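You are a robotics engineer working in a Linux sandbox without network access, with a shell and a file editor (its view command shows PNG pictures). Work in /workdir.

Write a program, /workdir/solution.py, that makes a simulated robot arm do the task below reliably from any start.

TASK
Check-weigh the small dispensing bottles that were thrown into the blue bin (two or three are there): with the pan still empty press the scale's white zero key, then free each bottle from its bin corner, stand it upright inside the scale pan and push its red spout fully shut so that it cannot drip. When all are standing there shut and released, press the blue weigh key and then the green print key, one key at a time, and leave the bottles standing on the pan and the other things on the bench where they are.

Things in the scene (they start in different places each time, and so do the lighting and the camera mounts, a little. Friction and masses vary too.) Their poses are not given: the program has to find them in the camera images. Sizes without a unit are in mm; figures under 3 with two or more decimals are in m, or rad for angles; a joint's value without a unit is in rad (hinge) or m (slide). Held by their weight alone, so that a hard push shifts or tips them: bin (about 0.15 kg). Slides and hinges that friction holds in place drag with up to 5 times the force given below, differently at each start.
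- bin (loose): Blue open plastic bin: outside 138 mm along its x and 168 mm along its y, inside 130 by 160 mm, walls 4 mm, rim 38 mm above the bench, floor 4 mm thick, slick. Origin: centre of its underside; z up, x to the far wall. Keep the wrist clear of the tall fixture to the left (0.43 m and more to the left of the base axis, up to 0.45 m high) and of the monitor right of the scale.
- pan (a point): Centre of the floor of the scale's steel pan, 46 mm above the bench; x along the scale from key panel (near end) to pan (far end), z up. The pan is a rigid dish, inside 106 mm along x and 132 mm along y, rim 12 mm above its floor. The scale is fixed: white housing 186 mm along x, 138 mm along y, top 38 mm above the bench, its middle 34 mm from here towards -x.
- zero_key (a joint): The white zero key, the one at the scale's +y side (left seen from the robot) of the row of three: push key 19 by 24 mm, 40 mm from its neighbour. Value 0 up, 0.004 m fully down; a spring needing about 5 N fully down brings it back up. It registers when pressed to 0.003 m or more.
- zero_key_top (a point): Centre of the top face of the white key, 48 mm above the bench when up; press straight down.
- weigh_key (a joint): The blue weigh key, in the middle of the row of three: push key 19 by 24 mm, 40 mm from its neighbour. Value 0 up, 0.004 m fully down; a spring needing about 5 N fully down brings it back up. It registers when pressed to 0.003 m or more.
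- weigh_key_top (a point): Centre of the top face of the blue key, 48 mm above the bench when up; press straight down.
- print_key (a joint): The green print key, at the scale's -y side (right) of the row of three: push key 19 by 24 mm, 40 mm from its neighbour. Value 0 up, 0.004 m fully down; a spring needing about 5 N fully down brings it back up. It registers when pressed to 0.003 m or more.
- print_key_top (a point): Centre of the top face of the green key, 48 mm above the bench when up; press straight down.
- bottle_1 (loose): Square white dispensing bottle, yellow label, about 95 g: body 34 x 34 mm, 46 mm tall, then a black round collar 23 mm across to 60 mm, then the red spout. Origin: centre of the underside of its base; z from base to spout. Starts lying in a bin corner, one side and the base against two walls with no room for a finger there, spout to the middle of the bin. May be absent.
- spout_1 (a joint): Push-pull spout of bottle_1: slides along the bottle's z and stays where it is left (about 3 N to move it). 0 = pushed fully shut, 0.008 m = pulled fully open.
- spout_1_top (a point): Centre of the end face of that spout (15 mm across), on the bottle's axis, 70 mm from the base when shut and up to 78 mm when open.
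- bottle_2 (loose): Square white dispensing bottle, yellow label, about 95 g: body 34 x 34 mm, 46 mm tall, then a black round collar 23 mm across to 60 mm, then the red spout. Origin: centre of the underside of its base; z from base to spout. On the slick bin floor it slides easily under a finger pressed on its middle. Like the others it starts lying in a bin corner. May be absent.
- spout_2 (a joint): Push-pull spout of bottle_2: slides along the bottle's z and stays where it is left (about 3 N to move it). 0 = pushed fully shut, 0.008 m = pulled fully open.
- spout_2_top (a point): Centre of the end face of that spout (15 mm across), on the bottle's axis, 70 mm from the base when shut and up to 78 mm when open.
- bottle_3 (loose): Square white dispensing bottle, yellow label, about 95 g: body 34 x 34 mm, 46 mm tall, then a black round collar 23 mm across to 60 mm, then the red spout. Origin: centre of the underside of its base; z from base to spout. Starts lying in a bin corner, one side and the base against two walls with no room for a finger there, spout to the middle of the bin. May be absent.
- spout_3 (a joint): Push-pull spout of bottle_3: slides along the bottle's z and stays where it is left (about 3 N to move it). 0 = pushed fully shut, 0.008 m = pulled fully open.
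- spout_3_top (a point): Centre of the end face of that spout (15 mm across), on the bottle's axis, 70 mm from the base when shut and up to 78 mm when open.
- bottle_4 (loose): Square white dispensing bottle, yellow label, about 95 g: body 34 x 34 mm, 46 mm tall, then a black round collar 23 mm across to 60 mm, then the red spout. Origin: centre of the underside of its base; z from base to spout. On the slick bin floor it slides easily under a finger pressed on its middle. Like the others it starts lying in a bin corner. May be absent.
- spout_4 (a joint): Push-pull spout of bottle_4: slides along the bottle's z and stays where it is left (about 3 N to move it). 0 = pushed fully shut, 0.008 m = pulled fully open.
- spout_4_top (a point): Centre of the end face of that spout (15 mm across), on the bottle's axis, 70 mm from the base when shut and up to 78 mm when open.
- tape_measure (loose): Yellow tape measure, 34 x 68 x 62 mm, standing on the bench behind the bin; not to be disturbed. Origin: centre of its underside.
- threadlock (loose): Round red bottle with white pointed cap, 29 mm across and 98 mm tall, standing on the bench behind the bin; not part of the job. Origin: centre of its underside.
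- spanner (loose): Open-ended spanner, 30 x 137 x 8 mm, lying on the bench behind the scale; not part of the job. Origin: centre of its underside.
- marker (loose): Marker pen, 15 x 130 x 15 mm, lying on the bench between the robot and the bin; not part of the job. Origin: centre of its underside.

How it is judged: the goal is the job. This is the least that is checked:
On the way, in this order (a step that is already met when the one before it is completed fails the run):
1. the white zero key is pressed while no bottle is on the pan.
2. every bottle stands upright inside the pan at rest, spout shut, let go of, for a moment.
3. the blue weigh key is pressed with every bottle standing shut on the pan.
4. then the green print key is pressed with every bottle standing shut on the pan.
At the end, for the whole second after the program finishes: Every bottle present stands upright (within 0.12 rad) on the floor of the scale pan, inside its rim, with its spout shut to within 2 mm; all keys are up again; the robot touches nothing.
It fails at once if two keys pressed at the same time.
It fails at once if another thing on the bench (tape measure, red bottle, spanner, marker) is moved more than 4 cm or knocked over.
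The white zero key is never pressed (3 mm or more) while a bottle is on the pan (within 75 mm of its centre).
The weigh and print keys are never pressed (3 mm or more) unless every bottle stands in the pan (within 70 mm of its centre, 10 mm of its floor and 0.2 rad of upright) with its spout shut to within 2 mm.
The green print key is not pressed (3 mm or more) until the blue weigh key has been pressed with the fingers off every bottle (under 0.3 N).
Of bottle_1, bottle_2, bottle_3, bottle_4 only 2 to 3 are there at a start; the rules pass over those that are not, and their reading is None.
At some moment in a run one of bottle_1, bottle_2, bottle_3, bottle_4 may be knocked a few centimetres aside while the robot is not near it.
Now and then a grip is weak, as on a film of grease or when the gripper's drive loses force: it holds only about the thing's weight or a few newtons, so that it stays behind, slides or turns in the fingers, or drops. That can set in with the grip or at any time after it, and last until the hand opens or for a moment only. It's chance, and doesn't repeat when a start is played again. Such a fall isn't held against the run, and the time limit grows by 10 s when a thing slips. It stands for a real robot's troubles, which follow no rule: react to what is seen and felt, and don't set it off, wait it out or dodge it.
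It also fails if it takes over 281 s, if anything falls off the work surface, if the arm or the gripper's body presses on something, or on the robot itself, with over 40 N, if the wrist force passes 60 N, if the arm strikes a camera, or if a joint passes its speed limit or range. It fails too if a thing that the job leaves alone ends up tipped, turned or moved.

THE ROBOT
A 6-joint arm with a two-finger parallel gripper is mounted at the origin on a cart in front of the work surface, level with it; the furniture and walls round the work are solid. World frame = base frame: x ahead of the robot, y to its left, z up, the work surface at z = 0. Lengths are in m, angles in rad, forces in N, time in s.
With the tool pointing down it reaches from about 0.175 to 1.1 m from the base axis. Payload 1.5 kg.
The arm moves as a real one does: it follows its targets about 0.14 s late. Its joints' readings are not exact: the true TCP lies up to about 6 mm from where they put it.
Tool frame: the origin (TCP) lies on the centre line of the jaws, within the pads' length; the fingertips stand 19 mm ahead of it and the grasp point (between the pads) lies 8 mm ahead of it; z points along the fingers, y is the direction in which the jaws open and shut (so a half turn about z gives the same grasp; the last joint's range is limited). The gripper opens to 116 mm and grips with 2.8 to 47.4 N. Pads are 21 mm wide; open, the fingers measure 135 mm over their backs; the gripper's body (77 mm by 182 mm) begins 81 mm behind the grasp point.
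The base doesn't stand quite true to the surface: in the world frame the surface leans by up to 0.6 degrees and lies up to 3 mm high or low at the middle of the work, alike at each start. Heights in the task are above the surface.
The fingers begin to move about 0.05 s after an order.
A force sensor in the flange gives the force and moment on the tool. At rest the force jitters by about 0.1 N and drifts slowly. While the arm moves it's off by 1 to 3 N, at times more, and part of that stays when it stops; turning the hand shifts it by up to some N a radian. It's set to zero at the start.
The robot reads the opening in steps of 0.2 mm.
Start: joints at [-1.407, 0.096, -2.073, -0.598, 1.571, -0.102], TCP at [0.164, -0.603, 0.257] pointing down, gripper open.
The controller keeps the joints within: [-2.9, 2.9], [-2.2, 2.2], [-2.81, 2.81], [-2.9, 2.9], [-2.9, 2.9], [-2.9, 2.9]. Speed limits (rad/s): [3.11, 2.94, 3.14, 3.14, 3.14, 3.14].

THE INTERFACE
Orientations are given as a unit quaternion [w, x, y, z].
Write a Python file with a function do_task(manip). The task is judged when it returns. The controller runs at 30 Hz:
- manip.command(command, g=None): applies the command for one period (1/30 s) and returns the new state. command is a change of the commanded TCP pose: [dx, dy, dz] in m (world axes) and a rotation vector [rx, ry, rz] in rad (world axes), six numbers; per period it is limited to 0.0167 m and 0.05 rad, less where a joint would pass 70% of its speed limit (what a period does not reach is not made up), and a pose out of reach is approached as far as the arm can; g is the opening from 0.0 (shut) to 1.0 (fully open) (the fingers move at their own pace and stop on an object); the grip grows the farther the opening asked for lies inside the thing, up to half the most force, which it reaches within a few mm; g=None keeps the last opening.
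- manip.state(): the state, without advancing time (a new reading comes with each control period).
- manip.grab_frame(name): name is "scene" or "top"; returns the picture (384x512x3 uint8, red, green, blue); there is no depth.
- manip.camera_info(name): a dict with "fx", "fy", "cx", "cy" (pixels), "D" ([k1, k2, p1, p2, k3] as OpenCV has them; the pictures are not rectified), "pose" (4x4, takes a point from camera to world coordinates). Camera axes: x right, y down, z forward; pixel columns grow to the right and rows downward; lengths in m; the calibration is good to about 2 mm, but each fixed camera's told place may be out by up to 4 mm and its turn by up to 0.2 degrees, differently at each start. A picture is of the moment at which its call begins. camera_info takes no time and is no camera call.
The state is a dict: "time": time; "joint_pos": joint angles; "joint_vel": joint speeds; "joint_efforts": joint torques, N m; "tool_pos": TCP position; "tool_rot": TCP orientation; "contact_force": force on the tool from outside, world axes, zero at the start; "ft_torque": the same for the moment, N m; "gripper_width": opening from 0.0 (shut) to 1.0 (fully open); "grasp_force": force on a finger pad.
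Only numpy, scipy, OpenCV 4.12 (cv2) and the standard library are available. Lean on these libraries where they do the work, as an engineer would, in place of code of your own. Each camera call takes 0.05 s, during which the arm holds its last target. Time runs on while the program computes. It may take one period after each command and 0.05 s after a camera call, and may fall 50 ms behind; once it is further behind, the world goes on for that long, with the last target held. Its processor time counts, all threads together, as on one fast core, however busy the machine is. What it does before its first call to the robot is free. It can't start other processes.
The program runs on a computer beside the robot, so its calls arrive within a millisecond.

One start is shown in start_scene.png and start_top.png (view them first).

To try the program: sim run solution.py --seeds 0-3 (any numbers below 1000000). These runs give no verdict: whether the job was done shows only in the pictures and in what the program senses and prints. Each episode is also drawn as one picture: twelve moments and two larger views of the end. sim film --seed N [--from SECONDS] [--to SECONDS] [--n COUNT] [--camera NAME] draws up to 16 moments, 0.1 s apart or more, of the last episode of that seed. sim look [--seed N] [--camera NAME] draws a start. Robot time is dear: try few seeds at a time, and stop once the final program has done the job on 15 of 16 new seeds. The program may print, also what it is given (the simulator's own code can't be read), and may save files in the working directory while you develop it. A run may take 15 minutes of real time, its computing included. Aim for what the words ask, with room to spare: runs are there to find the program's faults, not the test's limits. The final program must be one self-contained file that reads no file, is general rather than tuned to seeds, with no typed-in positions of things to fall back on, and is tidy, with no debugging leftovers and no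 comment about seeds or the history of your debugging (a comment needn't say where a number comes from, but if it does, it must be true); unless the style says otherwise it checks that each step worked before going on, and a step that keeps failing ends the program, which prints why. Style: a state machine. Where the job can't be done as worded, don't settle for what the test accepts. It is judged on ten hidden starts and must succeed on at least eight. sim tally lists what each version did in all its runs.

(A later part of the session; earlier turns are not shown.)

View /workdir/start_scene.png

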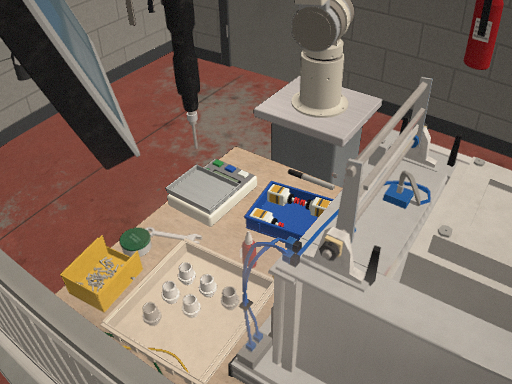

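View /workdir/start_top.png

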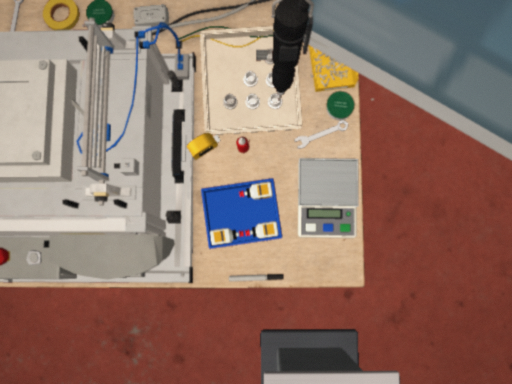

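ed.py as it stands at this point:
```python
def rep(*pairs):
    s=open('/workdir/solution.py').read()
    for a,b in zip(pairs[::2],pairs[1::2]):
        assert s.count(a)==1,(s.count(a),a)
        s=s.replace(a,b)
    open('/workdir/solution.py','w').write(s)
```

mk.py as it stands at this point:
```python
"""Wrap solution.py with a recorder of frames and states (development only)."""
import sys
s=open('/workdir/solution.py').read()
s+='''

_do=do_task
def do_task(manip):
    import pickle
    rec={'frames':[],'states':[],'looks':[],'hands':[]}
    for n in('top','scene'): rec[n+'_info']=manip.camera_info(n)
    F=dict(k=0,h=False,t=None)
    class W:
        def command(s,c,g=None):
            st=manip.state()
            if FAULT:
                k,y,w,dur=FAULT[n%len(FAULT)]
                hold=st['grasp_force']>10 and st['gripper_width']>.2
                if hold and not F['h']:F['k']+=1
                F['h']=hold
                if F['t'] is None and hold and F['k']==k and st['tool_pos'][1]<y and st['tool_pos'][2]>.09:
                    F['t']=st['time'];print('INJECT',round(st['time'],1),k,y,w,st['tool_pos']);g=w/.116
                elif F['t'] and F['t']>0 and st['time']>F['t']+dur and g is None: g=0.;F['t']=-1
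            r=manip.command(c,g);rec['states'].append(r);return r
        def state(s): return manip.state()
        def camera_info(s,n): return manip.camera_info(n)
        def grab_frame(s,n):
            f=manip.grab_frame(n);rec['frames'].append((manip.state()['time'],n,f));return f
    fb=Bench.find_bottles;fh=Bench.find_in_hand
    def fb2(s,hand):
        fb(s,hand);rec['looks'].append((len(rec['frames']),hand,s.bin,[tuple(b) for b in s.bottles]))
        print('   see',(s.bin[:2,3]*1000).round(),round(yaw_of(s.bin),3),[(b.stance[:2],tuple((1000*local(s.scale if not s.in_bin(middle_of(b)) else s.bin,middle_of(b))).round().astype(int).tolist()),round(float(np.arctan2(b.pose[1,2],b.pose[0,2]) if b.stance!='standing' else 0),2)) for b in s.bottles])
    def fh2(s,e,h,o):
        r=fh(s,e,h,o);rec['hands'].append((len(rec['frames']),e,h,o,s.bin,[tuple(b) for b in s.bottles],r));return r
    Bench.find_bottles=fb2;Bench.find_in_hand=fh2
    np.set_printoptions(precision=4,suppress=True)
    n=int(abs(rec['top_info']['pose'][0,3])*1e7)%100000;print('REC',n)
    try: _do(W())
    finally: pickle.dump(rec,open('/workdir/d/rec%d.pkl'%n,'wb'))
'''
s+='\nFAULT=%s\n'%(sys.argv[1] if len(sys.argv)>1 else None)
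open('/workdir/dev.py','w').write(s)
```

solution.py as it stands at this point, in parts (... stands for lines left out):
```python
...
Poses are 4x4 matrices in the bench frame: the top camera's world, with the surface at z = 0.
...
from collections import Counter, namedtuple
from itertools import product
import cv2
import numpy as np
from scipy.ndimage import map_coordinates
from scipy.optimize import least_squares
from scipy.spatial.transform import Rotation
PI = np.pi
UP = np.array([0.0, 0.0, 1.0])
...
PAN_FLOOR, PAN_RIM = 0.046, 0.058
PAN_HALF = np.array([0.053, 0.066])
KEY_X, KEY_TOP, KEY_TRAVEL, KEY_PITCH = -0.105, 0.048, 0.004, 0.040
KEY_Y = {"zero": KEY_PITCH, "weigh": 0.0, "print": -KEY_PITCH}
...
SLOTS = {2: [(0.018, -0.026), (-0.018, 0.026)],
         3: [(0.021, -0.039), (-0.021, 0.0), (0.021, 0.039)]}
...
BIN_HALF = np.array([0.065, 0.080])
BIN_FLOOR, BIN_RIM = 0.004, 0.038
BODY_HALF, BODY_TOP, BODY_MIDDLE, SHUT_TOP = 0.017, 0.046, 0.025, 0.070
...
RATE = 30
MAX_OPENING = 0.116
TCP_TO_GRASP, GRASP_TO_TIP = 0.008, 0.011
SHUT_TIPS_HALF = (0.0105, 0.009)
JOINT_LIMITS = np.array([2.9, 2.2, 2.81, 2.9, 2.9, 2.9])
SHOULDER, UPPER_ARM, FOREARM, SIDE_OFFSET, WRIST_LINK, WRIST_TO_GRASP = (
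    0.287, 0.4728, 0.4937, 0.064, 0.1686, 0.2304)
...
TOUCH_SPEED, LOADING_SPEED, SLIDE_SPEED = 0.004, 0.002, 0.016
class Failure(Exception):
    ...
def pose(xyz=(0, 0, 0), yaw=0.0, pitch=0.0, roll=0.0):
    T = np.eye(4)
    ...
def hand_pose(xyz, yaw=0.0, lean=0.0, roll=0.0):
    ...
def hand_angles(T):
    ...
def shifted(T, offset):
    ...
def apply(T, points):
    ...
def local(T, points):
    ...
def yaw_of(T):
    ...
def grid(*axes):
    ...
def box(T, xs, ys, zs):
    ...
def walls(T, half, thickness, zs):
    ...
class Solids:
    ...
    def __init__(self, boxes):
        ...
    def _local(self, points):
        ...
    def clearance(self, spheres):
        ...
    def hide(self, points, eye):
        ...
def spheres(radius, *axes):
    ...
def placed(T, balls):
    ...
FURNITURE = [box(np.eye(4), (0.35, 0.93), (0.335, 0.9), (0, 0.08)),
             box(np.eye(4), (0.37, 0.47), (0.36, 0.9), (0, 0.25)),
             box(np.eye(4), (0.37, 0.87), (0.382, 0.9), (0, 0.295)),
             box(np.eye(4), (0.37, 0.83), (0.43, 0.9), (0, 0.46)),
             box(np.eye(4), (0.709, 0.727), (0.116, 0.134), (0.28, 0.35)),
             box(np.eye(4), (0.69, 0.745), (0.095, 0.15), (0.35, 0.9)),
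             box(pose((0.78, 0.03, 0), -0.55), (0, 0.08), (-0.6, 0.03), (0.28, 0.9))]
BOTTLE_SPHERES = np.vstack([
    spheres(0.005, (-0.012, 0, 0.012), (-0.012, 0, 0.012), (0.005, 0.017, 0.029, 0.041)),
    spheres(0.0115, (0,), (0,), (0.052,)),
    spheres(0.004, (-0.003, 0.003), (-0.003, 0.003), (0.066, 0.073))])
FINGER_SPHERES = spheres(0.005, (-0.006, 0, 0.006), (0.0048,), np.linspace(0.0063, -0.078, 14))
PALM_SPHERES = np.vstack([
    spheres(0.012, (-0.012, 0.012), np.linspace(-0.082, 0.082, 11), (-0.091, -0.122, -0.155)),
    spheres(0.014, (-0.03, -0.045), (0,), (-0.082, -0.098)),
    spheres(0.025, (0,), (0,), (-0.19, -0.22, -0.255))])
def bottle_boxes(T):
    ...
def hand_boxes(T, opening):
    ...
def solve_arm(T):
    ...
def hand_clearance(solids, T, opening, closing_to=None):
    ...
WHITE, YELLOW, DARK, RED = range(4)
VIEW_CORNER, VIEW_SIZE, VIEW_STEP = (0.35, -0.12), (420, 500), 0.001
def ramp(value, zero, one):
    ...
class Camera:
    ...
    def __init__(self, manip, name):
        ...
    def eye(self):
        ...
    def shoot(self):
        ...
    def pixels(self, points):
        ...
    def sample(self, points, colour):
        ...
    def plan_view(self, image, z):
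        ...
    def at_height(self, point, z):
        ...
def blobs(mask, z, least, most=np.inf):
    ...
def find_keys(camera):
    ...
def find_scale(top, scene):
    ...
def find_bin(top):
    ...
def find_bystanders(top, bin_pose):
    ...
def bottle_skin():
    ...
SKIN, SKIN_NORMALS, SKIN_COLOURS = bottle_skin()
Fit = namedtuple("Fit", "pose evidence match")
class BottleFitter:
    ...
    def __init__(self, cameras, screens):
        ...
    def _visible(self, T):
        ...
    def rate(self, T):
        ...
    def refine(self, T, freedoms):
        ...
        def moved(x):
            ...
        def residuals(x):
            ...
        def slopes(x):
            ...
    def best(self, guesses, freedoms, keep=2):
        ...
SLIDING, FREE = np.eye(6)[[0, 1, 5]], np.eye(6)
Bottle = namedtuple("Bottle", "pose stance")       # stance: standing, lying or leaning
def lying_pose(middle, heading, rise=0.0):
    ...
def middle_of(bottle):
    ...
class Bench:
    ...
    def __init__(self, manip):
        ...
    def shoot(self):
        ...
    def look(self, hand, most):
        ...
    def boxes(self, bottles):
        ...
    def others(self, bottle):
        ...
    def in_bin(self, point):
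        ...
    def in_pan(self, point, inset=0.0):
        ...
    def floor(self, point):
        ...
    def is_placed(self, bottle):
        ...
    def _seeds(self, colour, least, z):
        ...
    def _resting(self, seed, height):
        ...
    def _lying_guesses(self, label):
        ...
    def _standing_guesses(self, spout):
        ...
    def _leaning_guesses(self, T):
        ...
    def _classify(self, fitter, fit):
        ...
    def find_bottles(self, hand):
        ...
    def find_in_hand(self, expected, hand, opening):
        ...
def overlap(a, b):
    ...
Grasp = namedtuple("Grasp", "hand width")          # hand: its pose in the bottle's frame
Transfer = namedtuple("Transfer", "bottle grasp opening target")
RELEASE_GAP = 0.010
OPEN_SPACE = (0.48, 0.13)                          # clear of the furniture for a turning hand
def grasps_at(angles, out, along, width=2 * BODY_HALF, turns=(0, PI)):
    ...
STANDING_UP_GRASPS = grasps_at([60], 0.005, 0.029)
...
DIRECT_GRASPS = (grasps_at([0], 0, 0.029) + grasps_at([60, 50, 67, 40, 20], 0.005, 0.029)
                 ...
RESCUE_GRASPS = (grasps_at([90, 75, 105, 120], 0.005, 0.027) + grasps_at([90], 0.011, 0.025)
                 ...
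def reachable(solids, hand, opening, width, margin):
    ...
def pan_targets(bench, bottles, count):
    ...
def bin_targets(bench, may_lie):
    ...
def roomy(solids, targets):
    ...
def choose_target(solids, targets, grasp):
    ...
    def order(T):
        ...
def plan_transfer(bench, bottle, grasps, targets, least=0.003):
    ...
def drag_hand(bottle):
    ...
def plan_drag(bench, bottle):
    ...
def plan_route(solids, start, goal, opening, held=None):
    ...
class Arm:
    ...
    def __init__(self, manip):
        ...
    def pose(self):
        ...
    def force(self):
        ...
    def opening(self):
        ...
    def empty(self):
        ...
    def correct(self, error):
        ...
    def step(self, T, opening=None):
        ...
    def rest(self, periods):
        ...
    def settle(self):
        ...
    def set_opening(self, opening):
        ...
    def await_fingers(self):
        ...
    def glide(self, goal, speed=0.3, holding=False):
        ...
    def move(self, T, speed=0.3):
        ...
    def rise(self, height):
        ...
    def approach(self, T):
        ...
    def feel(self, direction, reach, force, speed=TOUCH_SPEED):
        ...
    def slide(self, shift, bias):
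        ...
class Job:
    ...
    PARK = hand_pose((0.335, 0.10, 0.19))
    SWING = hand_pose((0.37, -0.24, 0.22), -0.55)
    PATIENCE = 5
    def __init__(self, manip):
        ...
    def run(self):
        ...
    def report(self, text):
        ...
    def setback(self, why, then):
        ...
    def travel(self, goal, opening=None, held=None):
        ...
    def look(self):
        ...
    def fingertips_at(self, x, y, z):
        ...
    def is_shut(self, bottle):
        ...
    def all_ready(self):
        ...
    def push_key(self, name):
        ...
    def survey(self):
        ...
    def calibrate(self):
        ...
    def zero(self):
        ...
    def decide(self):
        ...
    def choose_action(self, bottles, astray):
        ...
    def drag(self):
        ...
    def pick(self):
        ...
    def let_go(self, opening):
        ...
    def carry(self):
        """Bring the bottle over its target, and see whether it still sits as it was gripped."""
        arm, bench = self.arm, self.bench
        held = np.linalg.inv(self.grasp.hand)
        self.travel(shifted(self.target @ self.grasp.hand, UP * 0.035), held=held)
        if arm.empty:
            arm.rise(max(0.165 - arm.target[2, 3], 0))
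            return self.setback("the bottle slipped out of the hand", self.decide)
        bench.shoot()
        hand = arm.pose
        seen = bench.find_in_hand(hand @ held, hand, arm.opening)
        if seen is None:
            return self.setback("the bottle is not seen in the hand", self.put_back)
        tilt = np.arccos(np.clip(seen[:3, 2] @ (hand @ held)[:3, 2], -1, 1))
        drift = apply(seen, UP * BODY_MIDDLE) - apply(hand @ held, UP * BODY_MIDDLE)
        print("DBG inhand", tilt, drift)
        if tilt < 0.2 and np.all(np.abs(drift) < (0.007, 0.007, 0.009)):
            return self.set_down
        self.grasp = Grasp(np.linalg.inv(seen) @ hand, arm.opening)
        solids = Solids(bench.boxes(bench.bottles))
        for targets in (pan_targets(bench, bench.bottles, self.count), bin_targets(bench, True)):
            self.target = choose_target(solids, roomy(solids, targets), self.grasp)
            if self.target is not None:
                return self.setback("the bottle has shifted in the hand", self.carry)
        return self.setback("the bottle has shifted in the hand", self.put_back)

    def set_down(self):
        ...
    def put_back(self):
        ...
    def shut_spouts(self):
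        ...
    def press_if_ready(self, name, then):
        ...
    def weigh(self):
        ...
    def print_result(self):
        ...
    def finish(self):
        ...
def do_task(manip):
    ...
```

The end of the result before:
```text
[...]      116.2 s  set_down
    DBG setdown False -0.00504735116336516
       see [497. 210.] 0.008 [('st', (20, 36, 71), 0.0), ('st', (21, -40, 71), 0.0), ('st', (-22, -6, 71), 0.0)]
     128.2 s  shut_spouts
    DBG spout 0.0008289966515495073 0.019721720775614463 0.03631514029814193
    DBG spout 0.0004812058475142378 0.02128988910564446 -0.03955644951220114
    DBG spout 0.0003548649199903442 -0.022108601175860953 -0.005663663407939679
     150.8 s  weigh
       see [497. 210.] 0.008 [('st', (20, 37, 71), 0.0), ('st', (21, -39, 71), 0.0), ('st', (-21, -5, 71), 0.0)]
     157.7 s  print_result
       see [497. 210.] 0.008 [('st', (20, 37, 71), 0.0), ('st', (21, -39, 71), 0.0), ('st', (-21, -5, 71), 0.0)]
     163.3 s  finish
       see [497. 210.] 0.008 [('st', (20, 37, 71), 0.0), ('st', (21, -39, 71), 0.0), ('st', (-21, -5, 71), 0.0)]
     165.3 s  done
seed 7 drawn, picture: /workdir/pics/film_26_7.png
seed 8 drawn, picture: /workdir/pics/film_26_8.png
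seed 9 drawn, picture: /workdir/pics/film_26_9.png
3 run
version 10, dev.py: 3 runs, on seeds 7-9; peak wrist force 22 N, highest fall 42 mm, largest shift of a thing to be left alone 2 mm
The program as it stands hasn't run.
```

```bash
cd /workdir; python3 - <<'E'
from ed import rep
rep("""            return self.set_down
""","""            aside = apply(seen, UP * BODY_TOP) - apply(hand @ held, UP * BODY_TOP)
            self.target = shifted(self.target, -np.clip(aside, -0.004, 0.004) * [1, 1, 0])
            return self.set_down
""")
E
sed -i 's/FAULT\[n%len(FAULT)\]/FAULT[n]/' mk.py
python3 mk.py "{74072:(3,.055,.04,.3),17893:(2,.03,.04,.3),14968:(1,.06,.0352,.04),2921:(2,.13,.0352,.04)}"; (sim run dev.py --seeds 1-2;  sim run dev.py --seeds 5-6) | grep -v -E "decide|DBG key|DBG grip|DBG drag|DBG slide|DBG spout"; sim tally | tail -2
```

```text
seed 1: ran (182.82 s, 5.22 s of it while the program computed)
  peaks (forces smoothed over 0.04 s; joint_speed as a share of its limit): {'wrist_N': 16.39, 'joint_speed': 0.52}
  printed:
    REC 74072
       0.0 s  survey
       see [516. 243.] 0.134 [('ly', (-48, -55, 21), 1.71), ('ly', (46, -55, 21), 1.7), ('ly', (-48, 54, 21), -1.46)]
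       0.7 s  3 bottles
       2.6 s  calibrate
    DBG error [ 0.0056 -0.0056  0.0033]
      19.9 s  zero
       see [516. 243.] 0.133 [('ly', (-48, -55, 21), 1.72), ('ly', (46, -55, 21), 1.7), ('ly', (-48, 54, 21), -1.47)]
      27.8 s  drag
       see [516. 243.] 0.128 [('ly', (-48, -55, 21), 1.72), ('ly', (47, -55, 21), 1.71), ('ly', (-9, 53, 21), -1.46)]
      39.4 s  pick
      47.0 s  carry
    DBG inhand 0.09085994894074775 [-0.0005  0.0023 -0.0022]
      50.2 s  set_down
    DBG setdown True 0.0019050649416878507
       see [516. 243.] 0.13 [('ly', (-48, -55, 21), 1.72), ('st', (-11, 4, 71), 0.0), ('ly', (46, -55, 21), 1.71)]
      60.0 s  drag
       see [516. 243.] 0.128 [('ly', (-48, -55, 21), 1.72), ('ly', (16, -51, 21), 1.69), ('st', (-11, 4, 71), 0.0)]
      71.7 s  pick
      79.0 s  carry
    DBG inhand 0.05434823455815759 [ 0.0012 -0.0023  0.0034]
      85.4 s  set_down
    DBG setdown True -0.0017057208759289205
       see [516. 243.] 0.128 [('ly', (-48, -55, 21), 1.71), ('st', (27, 40, 71), 0.0), ('st', (-11, 4, 71), 0.0)]
      95.5 s  drag
      5  5  5] 0.034
       see [516. 243.] 0.134 [('ly', (-12, -51, 21), 1.74), ('st', (27, 40, 71), 0.0), ('st', (-11, 4, 71), 0.0)]
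     107.7 s  pick
     115.0 s  carry
    INJECT 117.2 3 0.055 0.04 [0.5536 0.053  0.1824]
     118.3 s  setback: the bottle slipped out of the hand
       see [516. 243.] 0.134 [('ly', (-45, 103, 17), -0.32), ('st', (34, 40, 71), 0.0), ('st', (-15, -10, 71), 0.0)]
     122.4 s  pick
     132.2 s  setback: a finger struck something on the way down
       see [516. 243.] 0.134 [('ly', (-45, 103, 17), -0.31), ('st', (34, 40, 71), 0.0), ('st', (-15, -10, 71), 0.0)]
     134.3 s  pick
     143.3 s  setback: a finger struck something on the way down
       see [516. 243.] 0.134 [('ly', (-45, 103, 17), -0.31), ('st', (34, 40, 71), 0.0), ('st', (-15, -10, 71), 0.0)]
     145.3 s  pick
     155.4 s  setback: a finger struck something on the way down
       see [516. 243.] 0.134 [('ly', (-45, 103, 17), -0.31), ('st', (34, 40, 71), 0.0), ('st', (-15, -10, 71), 0.0)]
     157.5 s  pick
     169.1 s  setback: a finger struck something on the way down
       see [516. 243.] 0.134 [('ly', (-45, 103, 17), -0.31), ('st', (34, 40, 71), 0.0), ('st', (-15, -10, 71), 0.0)]
     171.2 s  pick
     181.4 s  setback: a finger struck something on the way down
    Stopped: a finger struck something on the way down, 5 times
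seed 2: ran (169.02 s, 4.69 s of it while the program computed)
  peaks (forces smoothed over 0.04 s; joint_speed as a share of its limit): {'wrist_N': 22.28, 'joint_speed': 0.52}
  printed:
    REC 17893
       0.0 s  survey
       see [500. 213.] -0.123 [('ly', (-47, -56, 21), 1.46), ('ly', (-47, 53, 21), -1.74), ('ly', (47, -55, 21), 1.46)]
       0.7 s  3 bottles
       2.5 s  calibrate
    DBG error [-0.0002 -0.0023  0.0036]
      19.2 s  zero
       see [500. 213.] -0.124 [('ly', (-47, -56, 21), 1.46), ('ly', (-47, 53, 21), -1.73), ('ly', (47, -55, 21), 1.46)]
      27.4 s  drag
       see [501. 213.] -0.123 [('ly', (-47, -56, 21), 1.46), ('ly', (-8, 52, 21), -1.7), ('ly', (47, -55, 21), 1.46)]
      38.6 s  pick
      45.9 s  carry
    DBG inhand 0.016880611176477694 [-0.0003 -0.0019 -0.0036]
      48.9 s  set_down
    DBG setdown True 0.002754053072992979
       see [499. 214.] -0.142 [('ly', (-48, -49, 21), 1.44), ('st', (21, -39, 71), 0.0), ('ly', (47, -55, 21), 1.46)]
      58.6 s  drag
       see [499. 214.] -0.142 [('ly', (-18, -48, 21), 1.44), ('st', (21, -39, 71), 0.0), ('ly', (47, -55, 21), 1.46)]
      70.1 s  pick
      77.9 s  carry
    INJECT 83.6 2 0.03 0.04 [0.5641 0.0295 0.1459]
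    DBG inhand 0.19321978181001614 [ 0.001   0.0026 -0.028 ]
      84.6 s  setback: the bottle has shifted in the hand
      84.6 s  carry
    DBG inhand 0.16230688902147292 [ 0.0009  0.0078 -0.0076]
      86.7 s  setback: the bottle has shifted in the hand
      86.7 s  carry
    DBG inhand 0.018195056154720883 [ 0.0006 -0.0002 -0.0018]
      88.5 s  set_down
    DBG setdown True -0.0005331445033375654
       see [499. 214.] -0.142 [('st', (-22, 0, 71), 0.0), ('st', (21, -39, 71), 0.0), ('ly', (47, -55, 21), 1.46)]
      98.2 s  drag
      2  3  5] 0.0293
       see [500. 214.] -0.142 [('ly', (14, -47, 21), 1.44), ('st', (-22, 0, 71), 0.0), ('st', (21, -39, 71), 0.0)]
     110.0 s  pick
     117.5 s  carry
    DBG inhand 0.009905145396102115 [ 0.0002 -0.0024  0.0038]
     122.9 s  set_down
    DBG setdown True -0.0019015707944972093
       see [500. 214.] -0.142 [('st', (20, 38, 71), 0.0), ('st', (21, -39, 71), 0.0), ('st', (-22, 0, 71), 0.0)]
     132.7 s  shut_spouts
     153.0 s  weigh
       see [500. 214.] -0.142 [('st', (20, 39, 71), 0.0), ('st', (21, -39, 71), 0.0), ('st', (-21, 1, 71), 0.0)]
     159.9 s  print_result
       see [500. 214.] -0.142 [('st', (20, 39, 71), 0.0), ('st', (21, -39, 71), 0.0), ('st', (-21, 1, 71), 0.0)]
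     165.4 s  finish
       see [500. 214.] -0.142 [('st', (20, 39, 71), 0.0), ('st', (21, -39, 71), 0.0), ('st', (-21, 1, 71), 0.0)]
     167.4 s  done
seed 1 drawn, picture: /workdir/pics/film_28_1.png
seed 2 drawn, picture: /workdir/pics/film_28_2.png
2 run
seed 5: stopped at 53.07 s: the force at the wrist passed 60 N (53.07 s, 1.58 s of it while the program computed)
  peaks (forces smoothed over 0.04 s; joint_speed as a share of its limit): {'wrist_N': 61.64, 'joint_speed': 0.51}
  printed:
    REC 14968
       0.0 s  survey
       see [543. 232.] -0.068 [('ly', (-47, -54, 21), 1.52), ('ly', (47, 55, 21), -1.64), ('ly', (-47, 54, 21), -1.65)]
       0.7 s  3 bottles
       2.6 s  calibrate
    DBG error [ 0.0036 -0.0019  0.0031]
      20.5 s  zero
       see [543. 232.] -0.068 [('ly', (-47, -54, 21), 1.52), ('ly', (47, 55, 21), -1.64), ('ly', (-47, 54, 21), -1.64)]
      28.3 s  drag
       see [543. 232.] -0.068 [('ly', (-7, -54, 21), 1.51), ('ly', (47, 55, 21), -1.64), ('ly', (-47, 54, 21), -1.64)]
      39.7 s  pick
      47.2 s  carry
    INJECT 51.6 1 0.06 0.0352 [0.5549 0.0551 0.1236]
    DBG inhand 0.04582606944327487 [-0.0025 -0.0035 -0.0047]
      52.6 s  set_down
seed 6: ran (167.71 s, 4.28 s of it while the program computed)
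  peaks (forces smoothed over 0.04 s; joint_speed as a share of its limit): {'wrist_N': 22.27, 'joint_speed': 0.51}
  printed:
    REC 2921
       0.0 s  survey
       see [478. 210.] -0.057 [('ly', (48, -54, 21), 1.53), ('ly', (48, 54, 21), -1.62), ('ly', (-48, 54, 21), -1.64)]
       0.7 s  3 bottles
       2.6 s  calibrate
    DBG error [ 0.003  -0.0012  0.0032]
      20.3 s  zero
       see [478. 211.] -0.049 [('ly', (48, -54, 21), 1.53), ('ly', (48, 55, 21), -1.61), ('ly', (-47, 55, 21), -1.64)]
      28.3 s  drag
      4  5  5] 0.0299
       see [478. 211.] -0.049 [('ly', (12, -55, 21), 1.54), ('ly', (48, 55, 21), -1.61), ('ly', (-47, 55, 21), -1.64)]
      40.1 s  pick
      47.6 s  carry
    DBG inhand 0.08244796498249234 [ 0.0001 -0.0039  0.0025]
      53.2 s  set_down
    DBG setdown True -0.002092281157635656
       see [478. 211.] -0.048 [('st', (22, -38, 71), 0.0), ('ly', (-47, 55, 21), -1.64), ('ly', (48, 55, 21), -1.61)]
      63.8 s  drag
      5] 0.0279
       see [478. 211.] -0.054 [('ly', (-11, 49, 21), -1.65), ('st', (22, -38, 71), 0.0), ('ly', (48, 55, 21), -1.62)]
      75.1 s  pick
      82.4 s  carry
    DBG inhand 0.003597736717087119 [ 0.0002 -0.0071 -0.0012]
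      85.9 s  setback: the bottle has shifted in the hand
      85.9 s  carry
    DBG inhand 0.002186012493945321 [-0.0002  0.0005  0.0001]
      87.7 s  set_down
    DBG setdown True -8.464636691168925e-05
       see [478. 211.] -0.054 [('st', (-22, -1, 71), 0.0), ('st', (22, -38, 71), 0.0), ('ly', (48, 55, 21), -1.63)]
      97.2 s  drag
       see [479. 211.] -0.051 [('st', (-22, -1, 71), 0.0), ('ly', (11, 49, 21), -1.64), ('st', (22, -38, 71), 0.0)]
     108.7 s  pick
     116.1 s  carry
    DBG inhand 0.03938401499793803 [ 0.0001 -0.0056 -0.0002]
     119.5 s  set_down
    DBG setdown True 0.0015745026826291808
       see [478. 212.] -0.053 [('st', (21, 37, 71), 0.0), ('st', (22, -38, 71), 0.0), ('st', (-22, -2, 71), 0.0)]
     128.5 s  shut_spouts
     151.8 s  weigh
       see [479. 211.] -0.053 [('st', (23, -38, 71), 0.0), ('st', (23, 38, 71), 0.0), ('st', (-21, -2, 71), 0.0)]
     158.7 s  print_result
       see [478. 212.] -0.053 [('st', (23, -38, 71), 0.0), ('st', (23, 38, 71), 0.0), ('st', (-21, -2, 71), 0.0)]
     164.2 s  finish
       see [479. 211.] -0.053 [('st', (23, -38, 71), 0.0), ('st', (23, 38, 71), 0.0), ('st', (-21, -2, 71), 0.0)]
     166.2 s  done
seed 5 drawn, picture: /workdir/pics/film_30_5.png
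seed 6 drawn, picture: /workdir/pics/film_30_6.png
2 run
version 11, dev.py: 4 runs, on seeds 1-2,5-6; peak wrist force 62 N, highest fall 41 mm, largest shift of a thing to be left alone 2 mm
The program as it stands hasn't run.
```

```bash
cd /workdir; python3 -c "
import pickle,numpy as np,solution as S
np.set_printoptions(precision=4,suppress=True,linewidth=170)
r=pickle.load(open('d/rec14968.pkl','rb'))
for s in r['states'][-45::2]: print(round(s['time'],2),s['tool_pos'],(s['contact_force']).round(1),round(s['gripper_width']*116,1),round(s['grasp_force']))
r=pickle.load(open('d/rec74072.pkl','rb'))
for s in [s for s in r['states'] if 137<s['time']<143][::8]: print(round(s['time'],2),s['tool_pos'],s['tool_rot'],(s['contact_force']).round(1),round(s['gripper_width']*116,1))
"; python3 rv.py 14968 h0; mv v.png v2.png; python3 rv.py 74072 7; python3 -c "
import cv2,numpy as np;cv2.imwrite('v.png',np.vstack([cv2.imread('v2.png'),cv2.imread('v.png')]))"; sim film --seed 1 --from 113 --to 132 --n 16 --camera scene
```

View /workdir/v.png

```text
51.27 [0.5456 0.12   0.1249] [ 0.  -2.5  0. ] 33.9 24
51.34 [0.5477 0.1055 0.1249] [ 0.3 -1.2 -0.4] 33.9 24
51.41 [0.5498 0.0906 0.1246] [ 0.4 -1.4 -1.4] 33.9 24
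51.48 [0.5519 0.0759 0.1242] [ 0.9 -1.8 -0.7] 33.9 24
51.54 [0.5539 0.0619 0.1238] [ 0.1 -0.3 -0.7] 33.9 24
51.61 [0.556  0.0481 0.1233] [1.3 0.2 0.4] 33.9 24
51.67 [0.5581 0.0342 0.123 ] [0.9 0.2 1.1] 34.7 0
51.74 [0.5599 0.0212 0.1223] [ 0.   0.1 -0.7] 32.3 0
51.81 [0.5617 0.0093 0.1219] [-0.1  0.3 -0.8] 25.1 0
51.88 [ 0.5633 -0.0009  0.1215] [0.8 0.5 0.3] 21.7 24
51.94 [ 0.5646 -0.0091  0.1212] [0.7 0.9 1.2] 21.7 24
52.01 [ 0.5656 -0.0148  0.1209] [0.9 0.6 1.1] 21.7 24
52.08 [ 0.5662 -0.0182  0.1207] [0.7 0.7 2.1] 21.7 24
52.14 [ 0.5665 -0.0202  0.1206] [0.5 1.4 2.8] 21.7 24
52.21 [ 0.5666 -0.0216  0.1204] [0.5 1.5 4.9] 21.7 24
52.27 [ 0.5666 -0.0226  0.1203] [-0.5  1.4  6.8] 21.7 24
52.34 [ 0.5666 -0.0232  0.1202] [-0.2  1.5  7.1] 21.7 24
52.72 [ 0.5667 -0.0234  0.1202] [-0.2  1.5  6.8] 21.7 24
52.78 [ 0.5667 -0.0235  0.1201] [-1.5  1.3 11.2] 21.7 24
52.85 [ 0.5674 -0.0241  0.1198] [-3.3  0.4 21.7] 21.7 24
52.92 [ 0.5694 -0.0243  0.1187] [-4.8 -0.6 29.6] 21.7 25
52.98 [ 0.5719 -0.0244  0.1167] [-7.6 -1.1 41.1] 21.9 35
53.05 [ 0.5754 -0.025   0.1161] [-11.5   0.4  66. ] 21.9 50
137.03 [0.5234 0.1098 0.0721] [ 0.0001  0.9877 -0.1561  0.0011] [1.4 3.6 0.1] 43.9
137.29 [0.5239 0.1099 0.0722] [-0.0002  0.9877 -0.1561  0.0022] [2.  3.5 0.6] 43.9
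137.56 [0.5236 0.1099 0.0701] [ 0.      0.9877 -0.1561  0.0015] [1.5 3.6 0.5] 43.9
137.82 [0.5236 0.1099 0.0687] [ 0.      0.9877 -0.1561  0.0014] [1.8 3.8 0.6] 43.9
138.09 [0.5236 0.1099 0.0673] [ 0.      0.9877 -0.1561  0.0014] [1.5 3.5 0.8] 43.9
138.36 [0.5225 0.1098 0.0654] [ 0.0002  0.9877 -0.1561  0.0006] [1.9 3.6 0.6] 43.9
138.62 [0.5226 0.1098 0.0641] [ 0.0002  0.9877 -0.1561  0.0007] [1.9 3.7 0.5] 43.9
138.89 [0.5225 0.1098 0.0627] [ 0.0002  0.9877 -0.1561  0.0007] [1.7 3.3 0.3] 43.9
139.16 [0.5225 0.1098 0.0614] [ 0.0002  0.9877 -0.1561  0.0007] [1.8 3.3 0.7] 43.9
139.43 [0.5225 0.1098 0.06  ] [ 0.0002  0.9877 -0.1561  0.0006] [1.8 3.4 0.6] 43.9
139.69 [0.5225 0.1098 0.0587] [ 0.0002  0.9877 -0.1561  0.0007] [1.7 4.  1. ] 43.9
139.96 [0.5225 0.1098 0.0574] [ 0.0002  0.9877 -0.1561  0.0007] [1.8 4.7 1.5] 43.9
140.22 [0.5225 0.1098 0.0561] [ 0.0001  0.9877 -0.1561  0.0007] [1.8 5.1 1.8] 43.9
140.49 [0.5224 0.1098 0.0547] [ 0.0001  0.9877 -0.1561  0.0007] [1.6 5.6 2.7] 43.9
140.76 [0.5224 0.1098 0.0536] [ 0.0001  0.9877 -0.1561  0.0006] [2.3 5.9 2.7] 43.9
141.03 [0.5224 0.1098 0.053 ] [ 0.0001  0.9877 -0.1561  0.0006] [1.9 6.1 3.2] 43.9
141.29 [0.5223 0.1098 0.0524] [ 0.0001  0.9877 -0.1561  0.0006] [2.1 6.4 3.4] 43.9
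141.56 [0.5223 0.1098 0.0519] [ 0.0001  0.9877 -0.1561  0.0006] [1.7 7.1 4.1] 43.9
141.82 [0.5223 0.1098 0.0514] [ 0.0001  0.9877 -0.1561  0.0006] [2.2 7.4 4.4] 43.9
142.09 [0.5223 0.1098 0.0508] [ 0.0001  0.9877 -0.1561  0.0006] [1.9 7.9 4.9] 43.9
142.36 [0.5223 0.1098 0.0507] [ 0.0001  0.9877 -0.1561  0.0006] [2.1 8.  5.6] 43.9
142.62 [0.5214 0.1095 0.0591] [ 0.0012  0.9877 -0.1561 -0.0016] [ 2.   5.8 -2. ] 43.9
142.89 [0.5226 0.1088 0.0791] [ 0.0012  0.9877 -0.1566  0.0013] [ 1.9  3.2 -0.5] 43.9
h0 52.6 (np.float64(164.64159377872758), np.float64(0.7007202813579573))
7 122.1667 [('lying', array([0.5152, 0.1164, 0.017 ]), array([ 0.9508, -0.3099,  0.    ]), array([1702.41,    0.82])), ('standing', array([0.5929, 0.0519, 0.071 ]), array([0., 0., 1.]), array([1346.91,    0.83])), ('standing', array([0.5427, 0.0031, 0.071 ]), array([0., 0., 1.]), array([1139.27,    0.84]))]
picture: /workdir/pics/part_2_1.png
```

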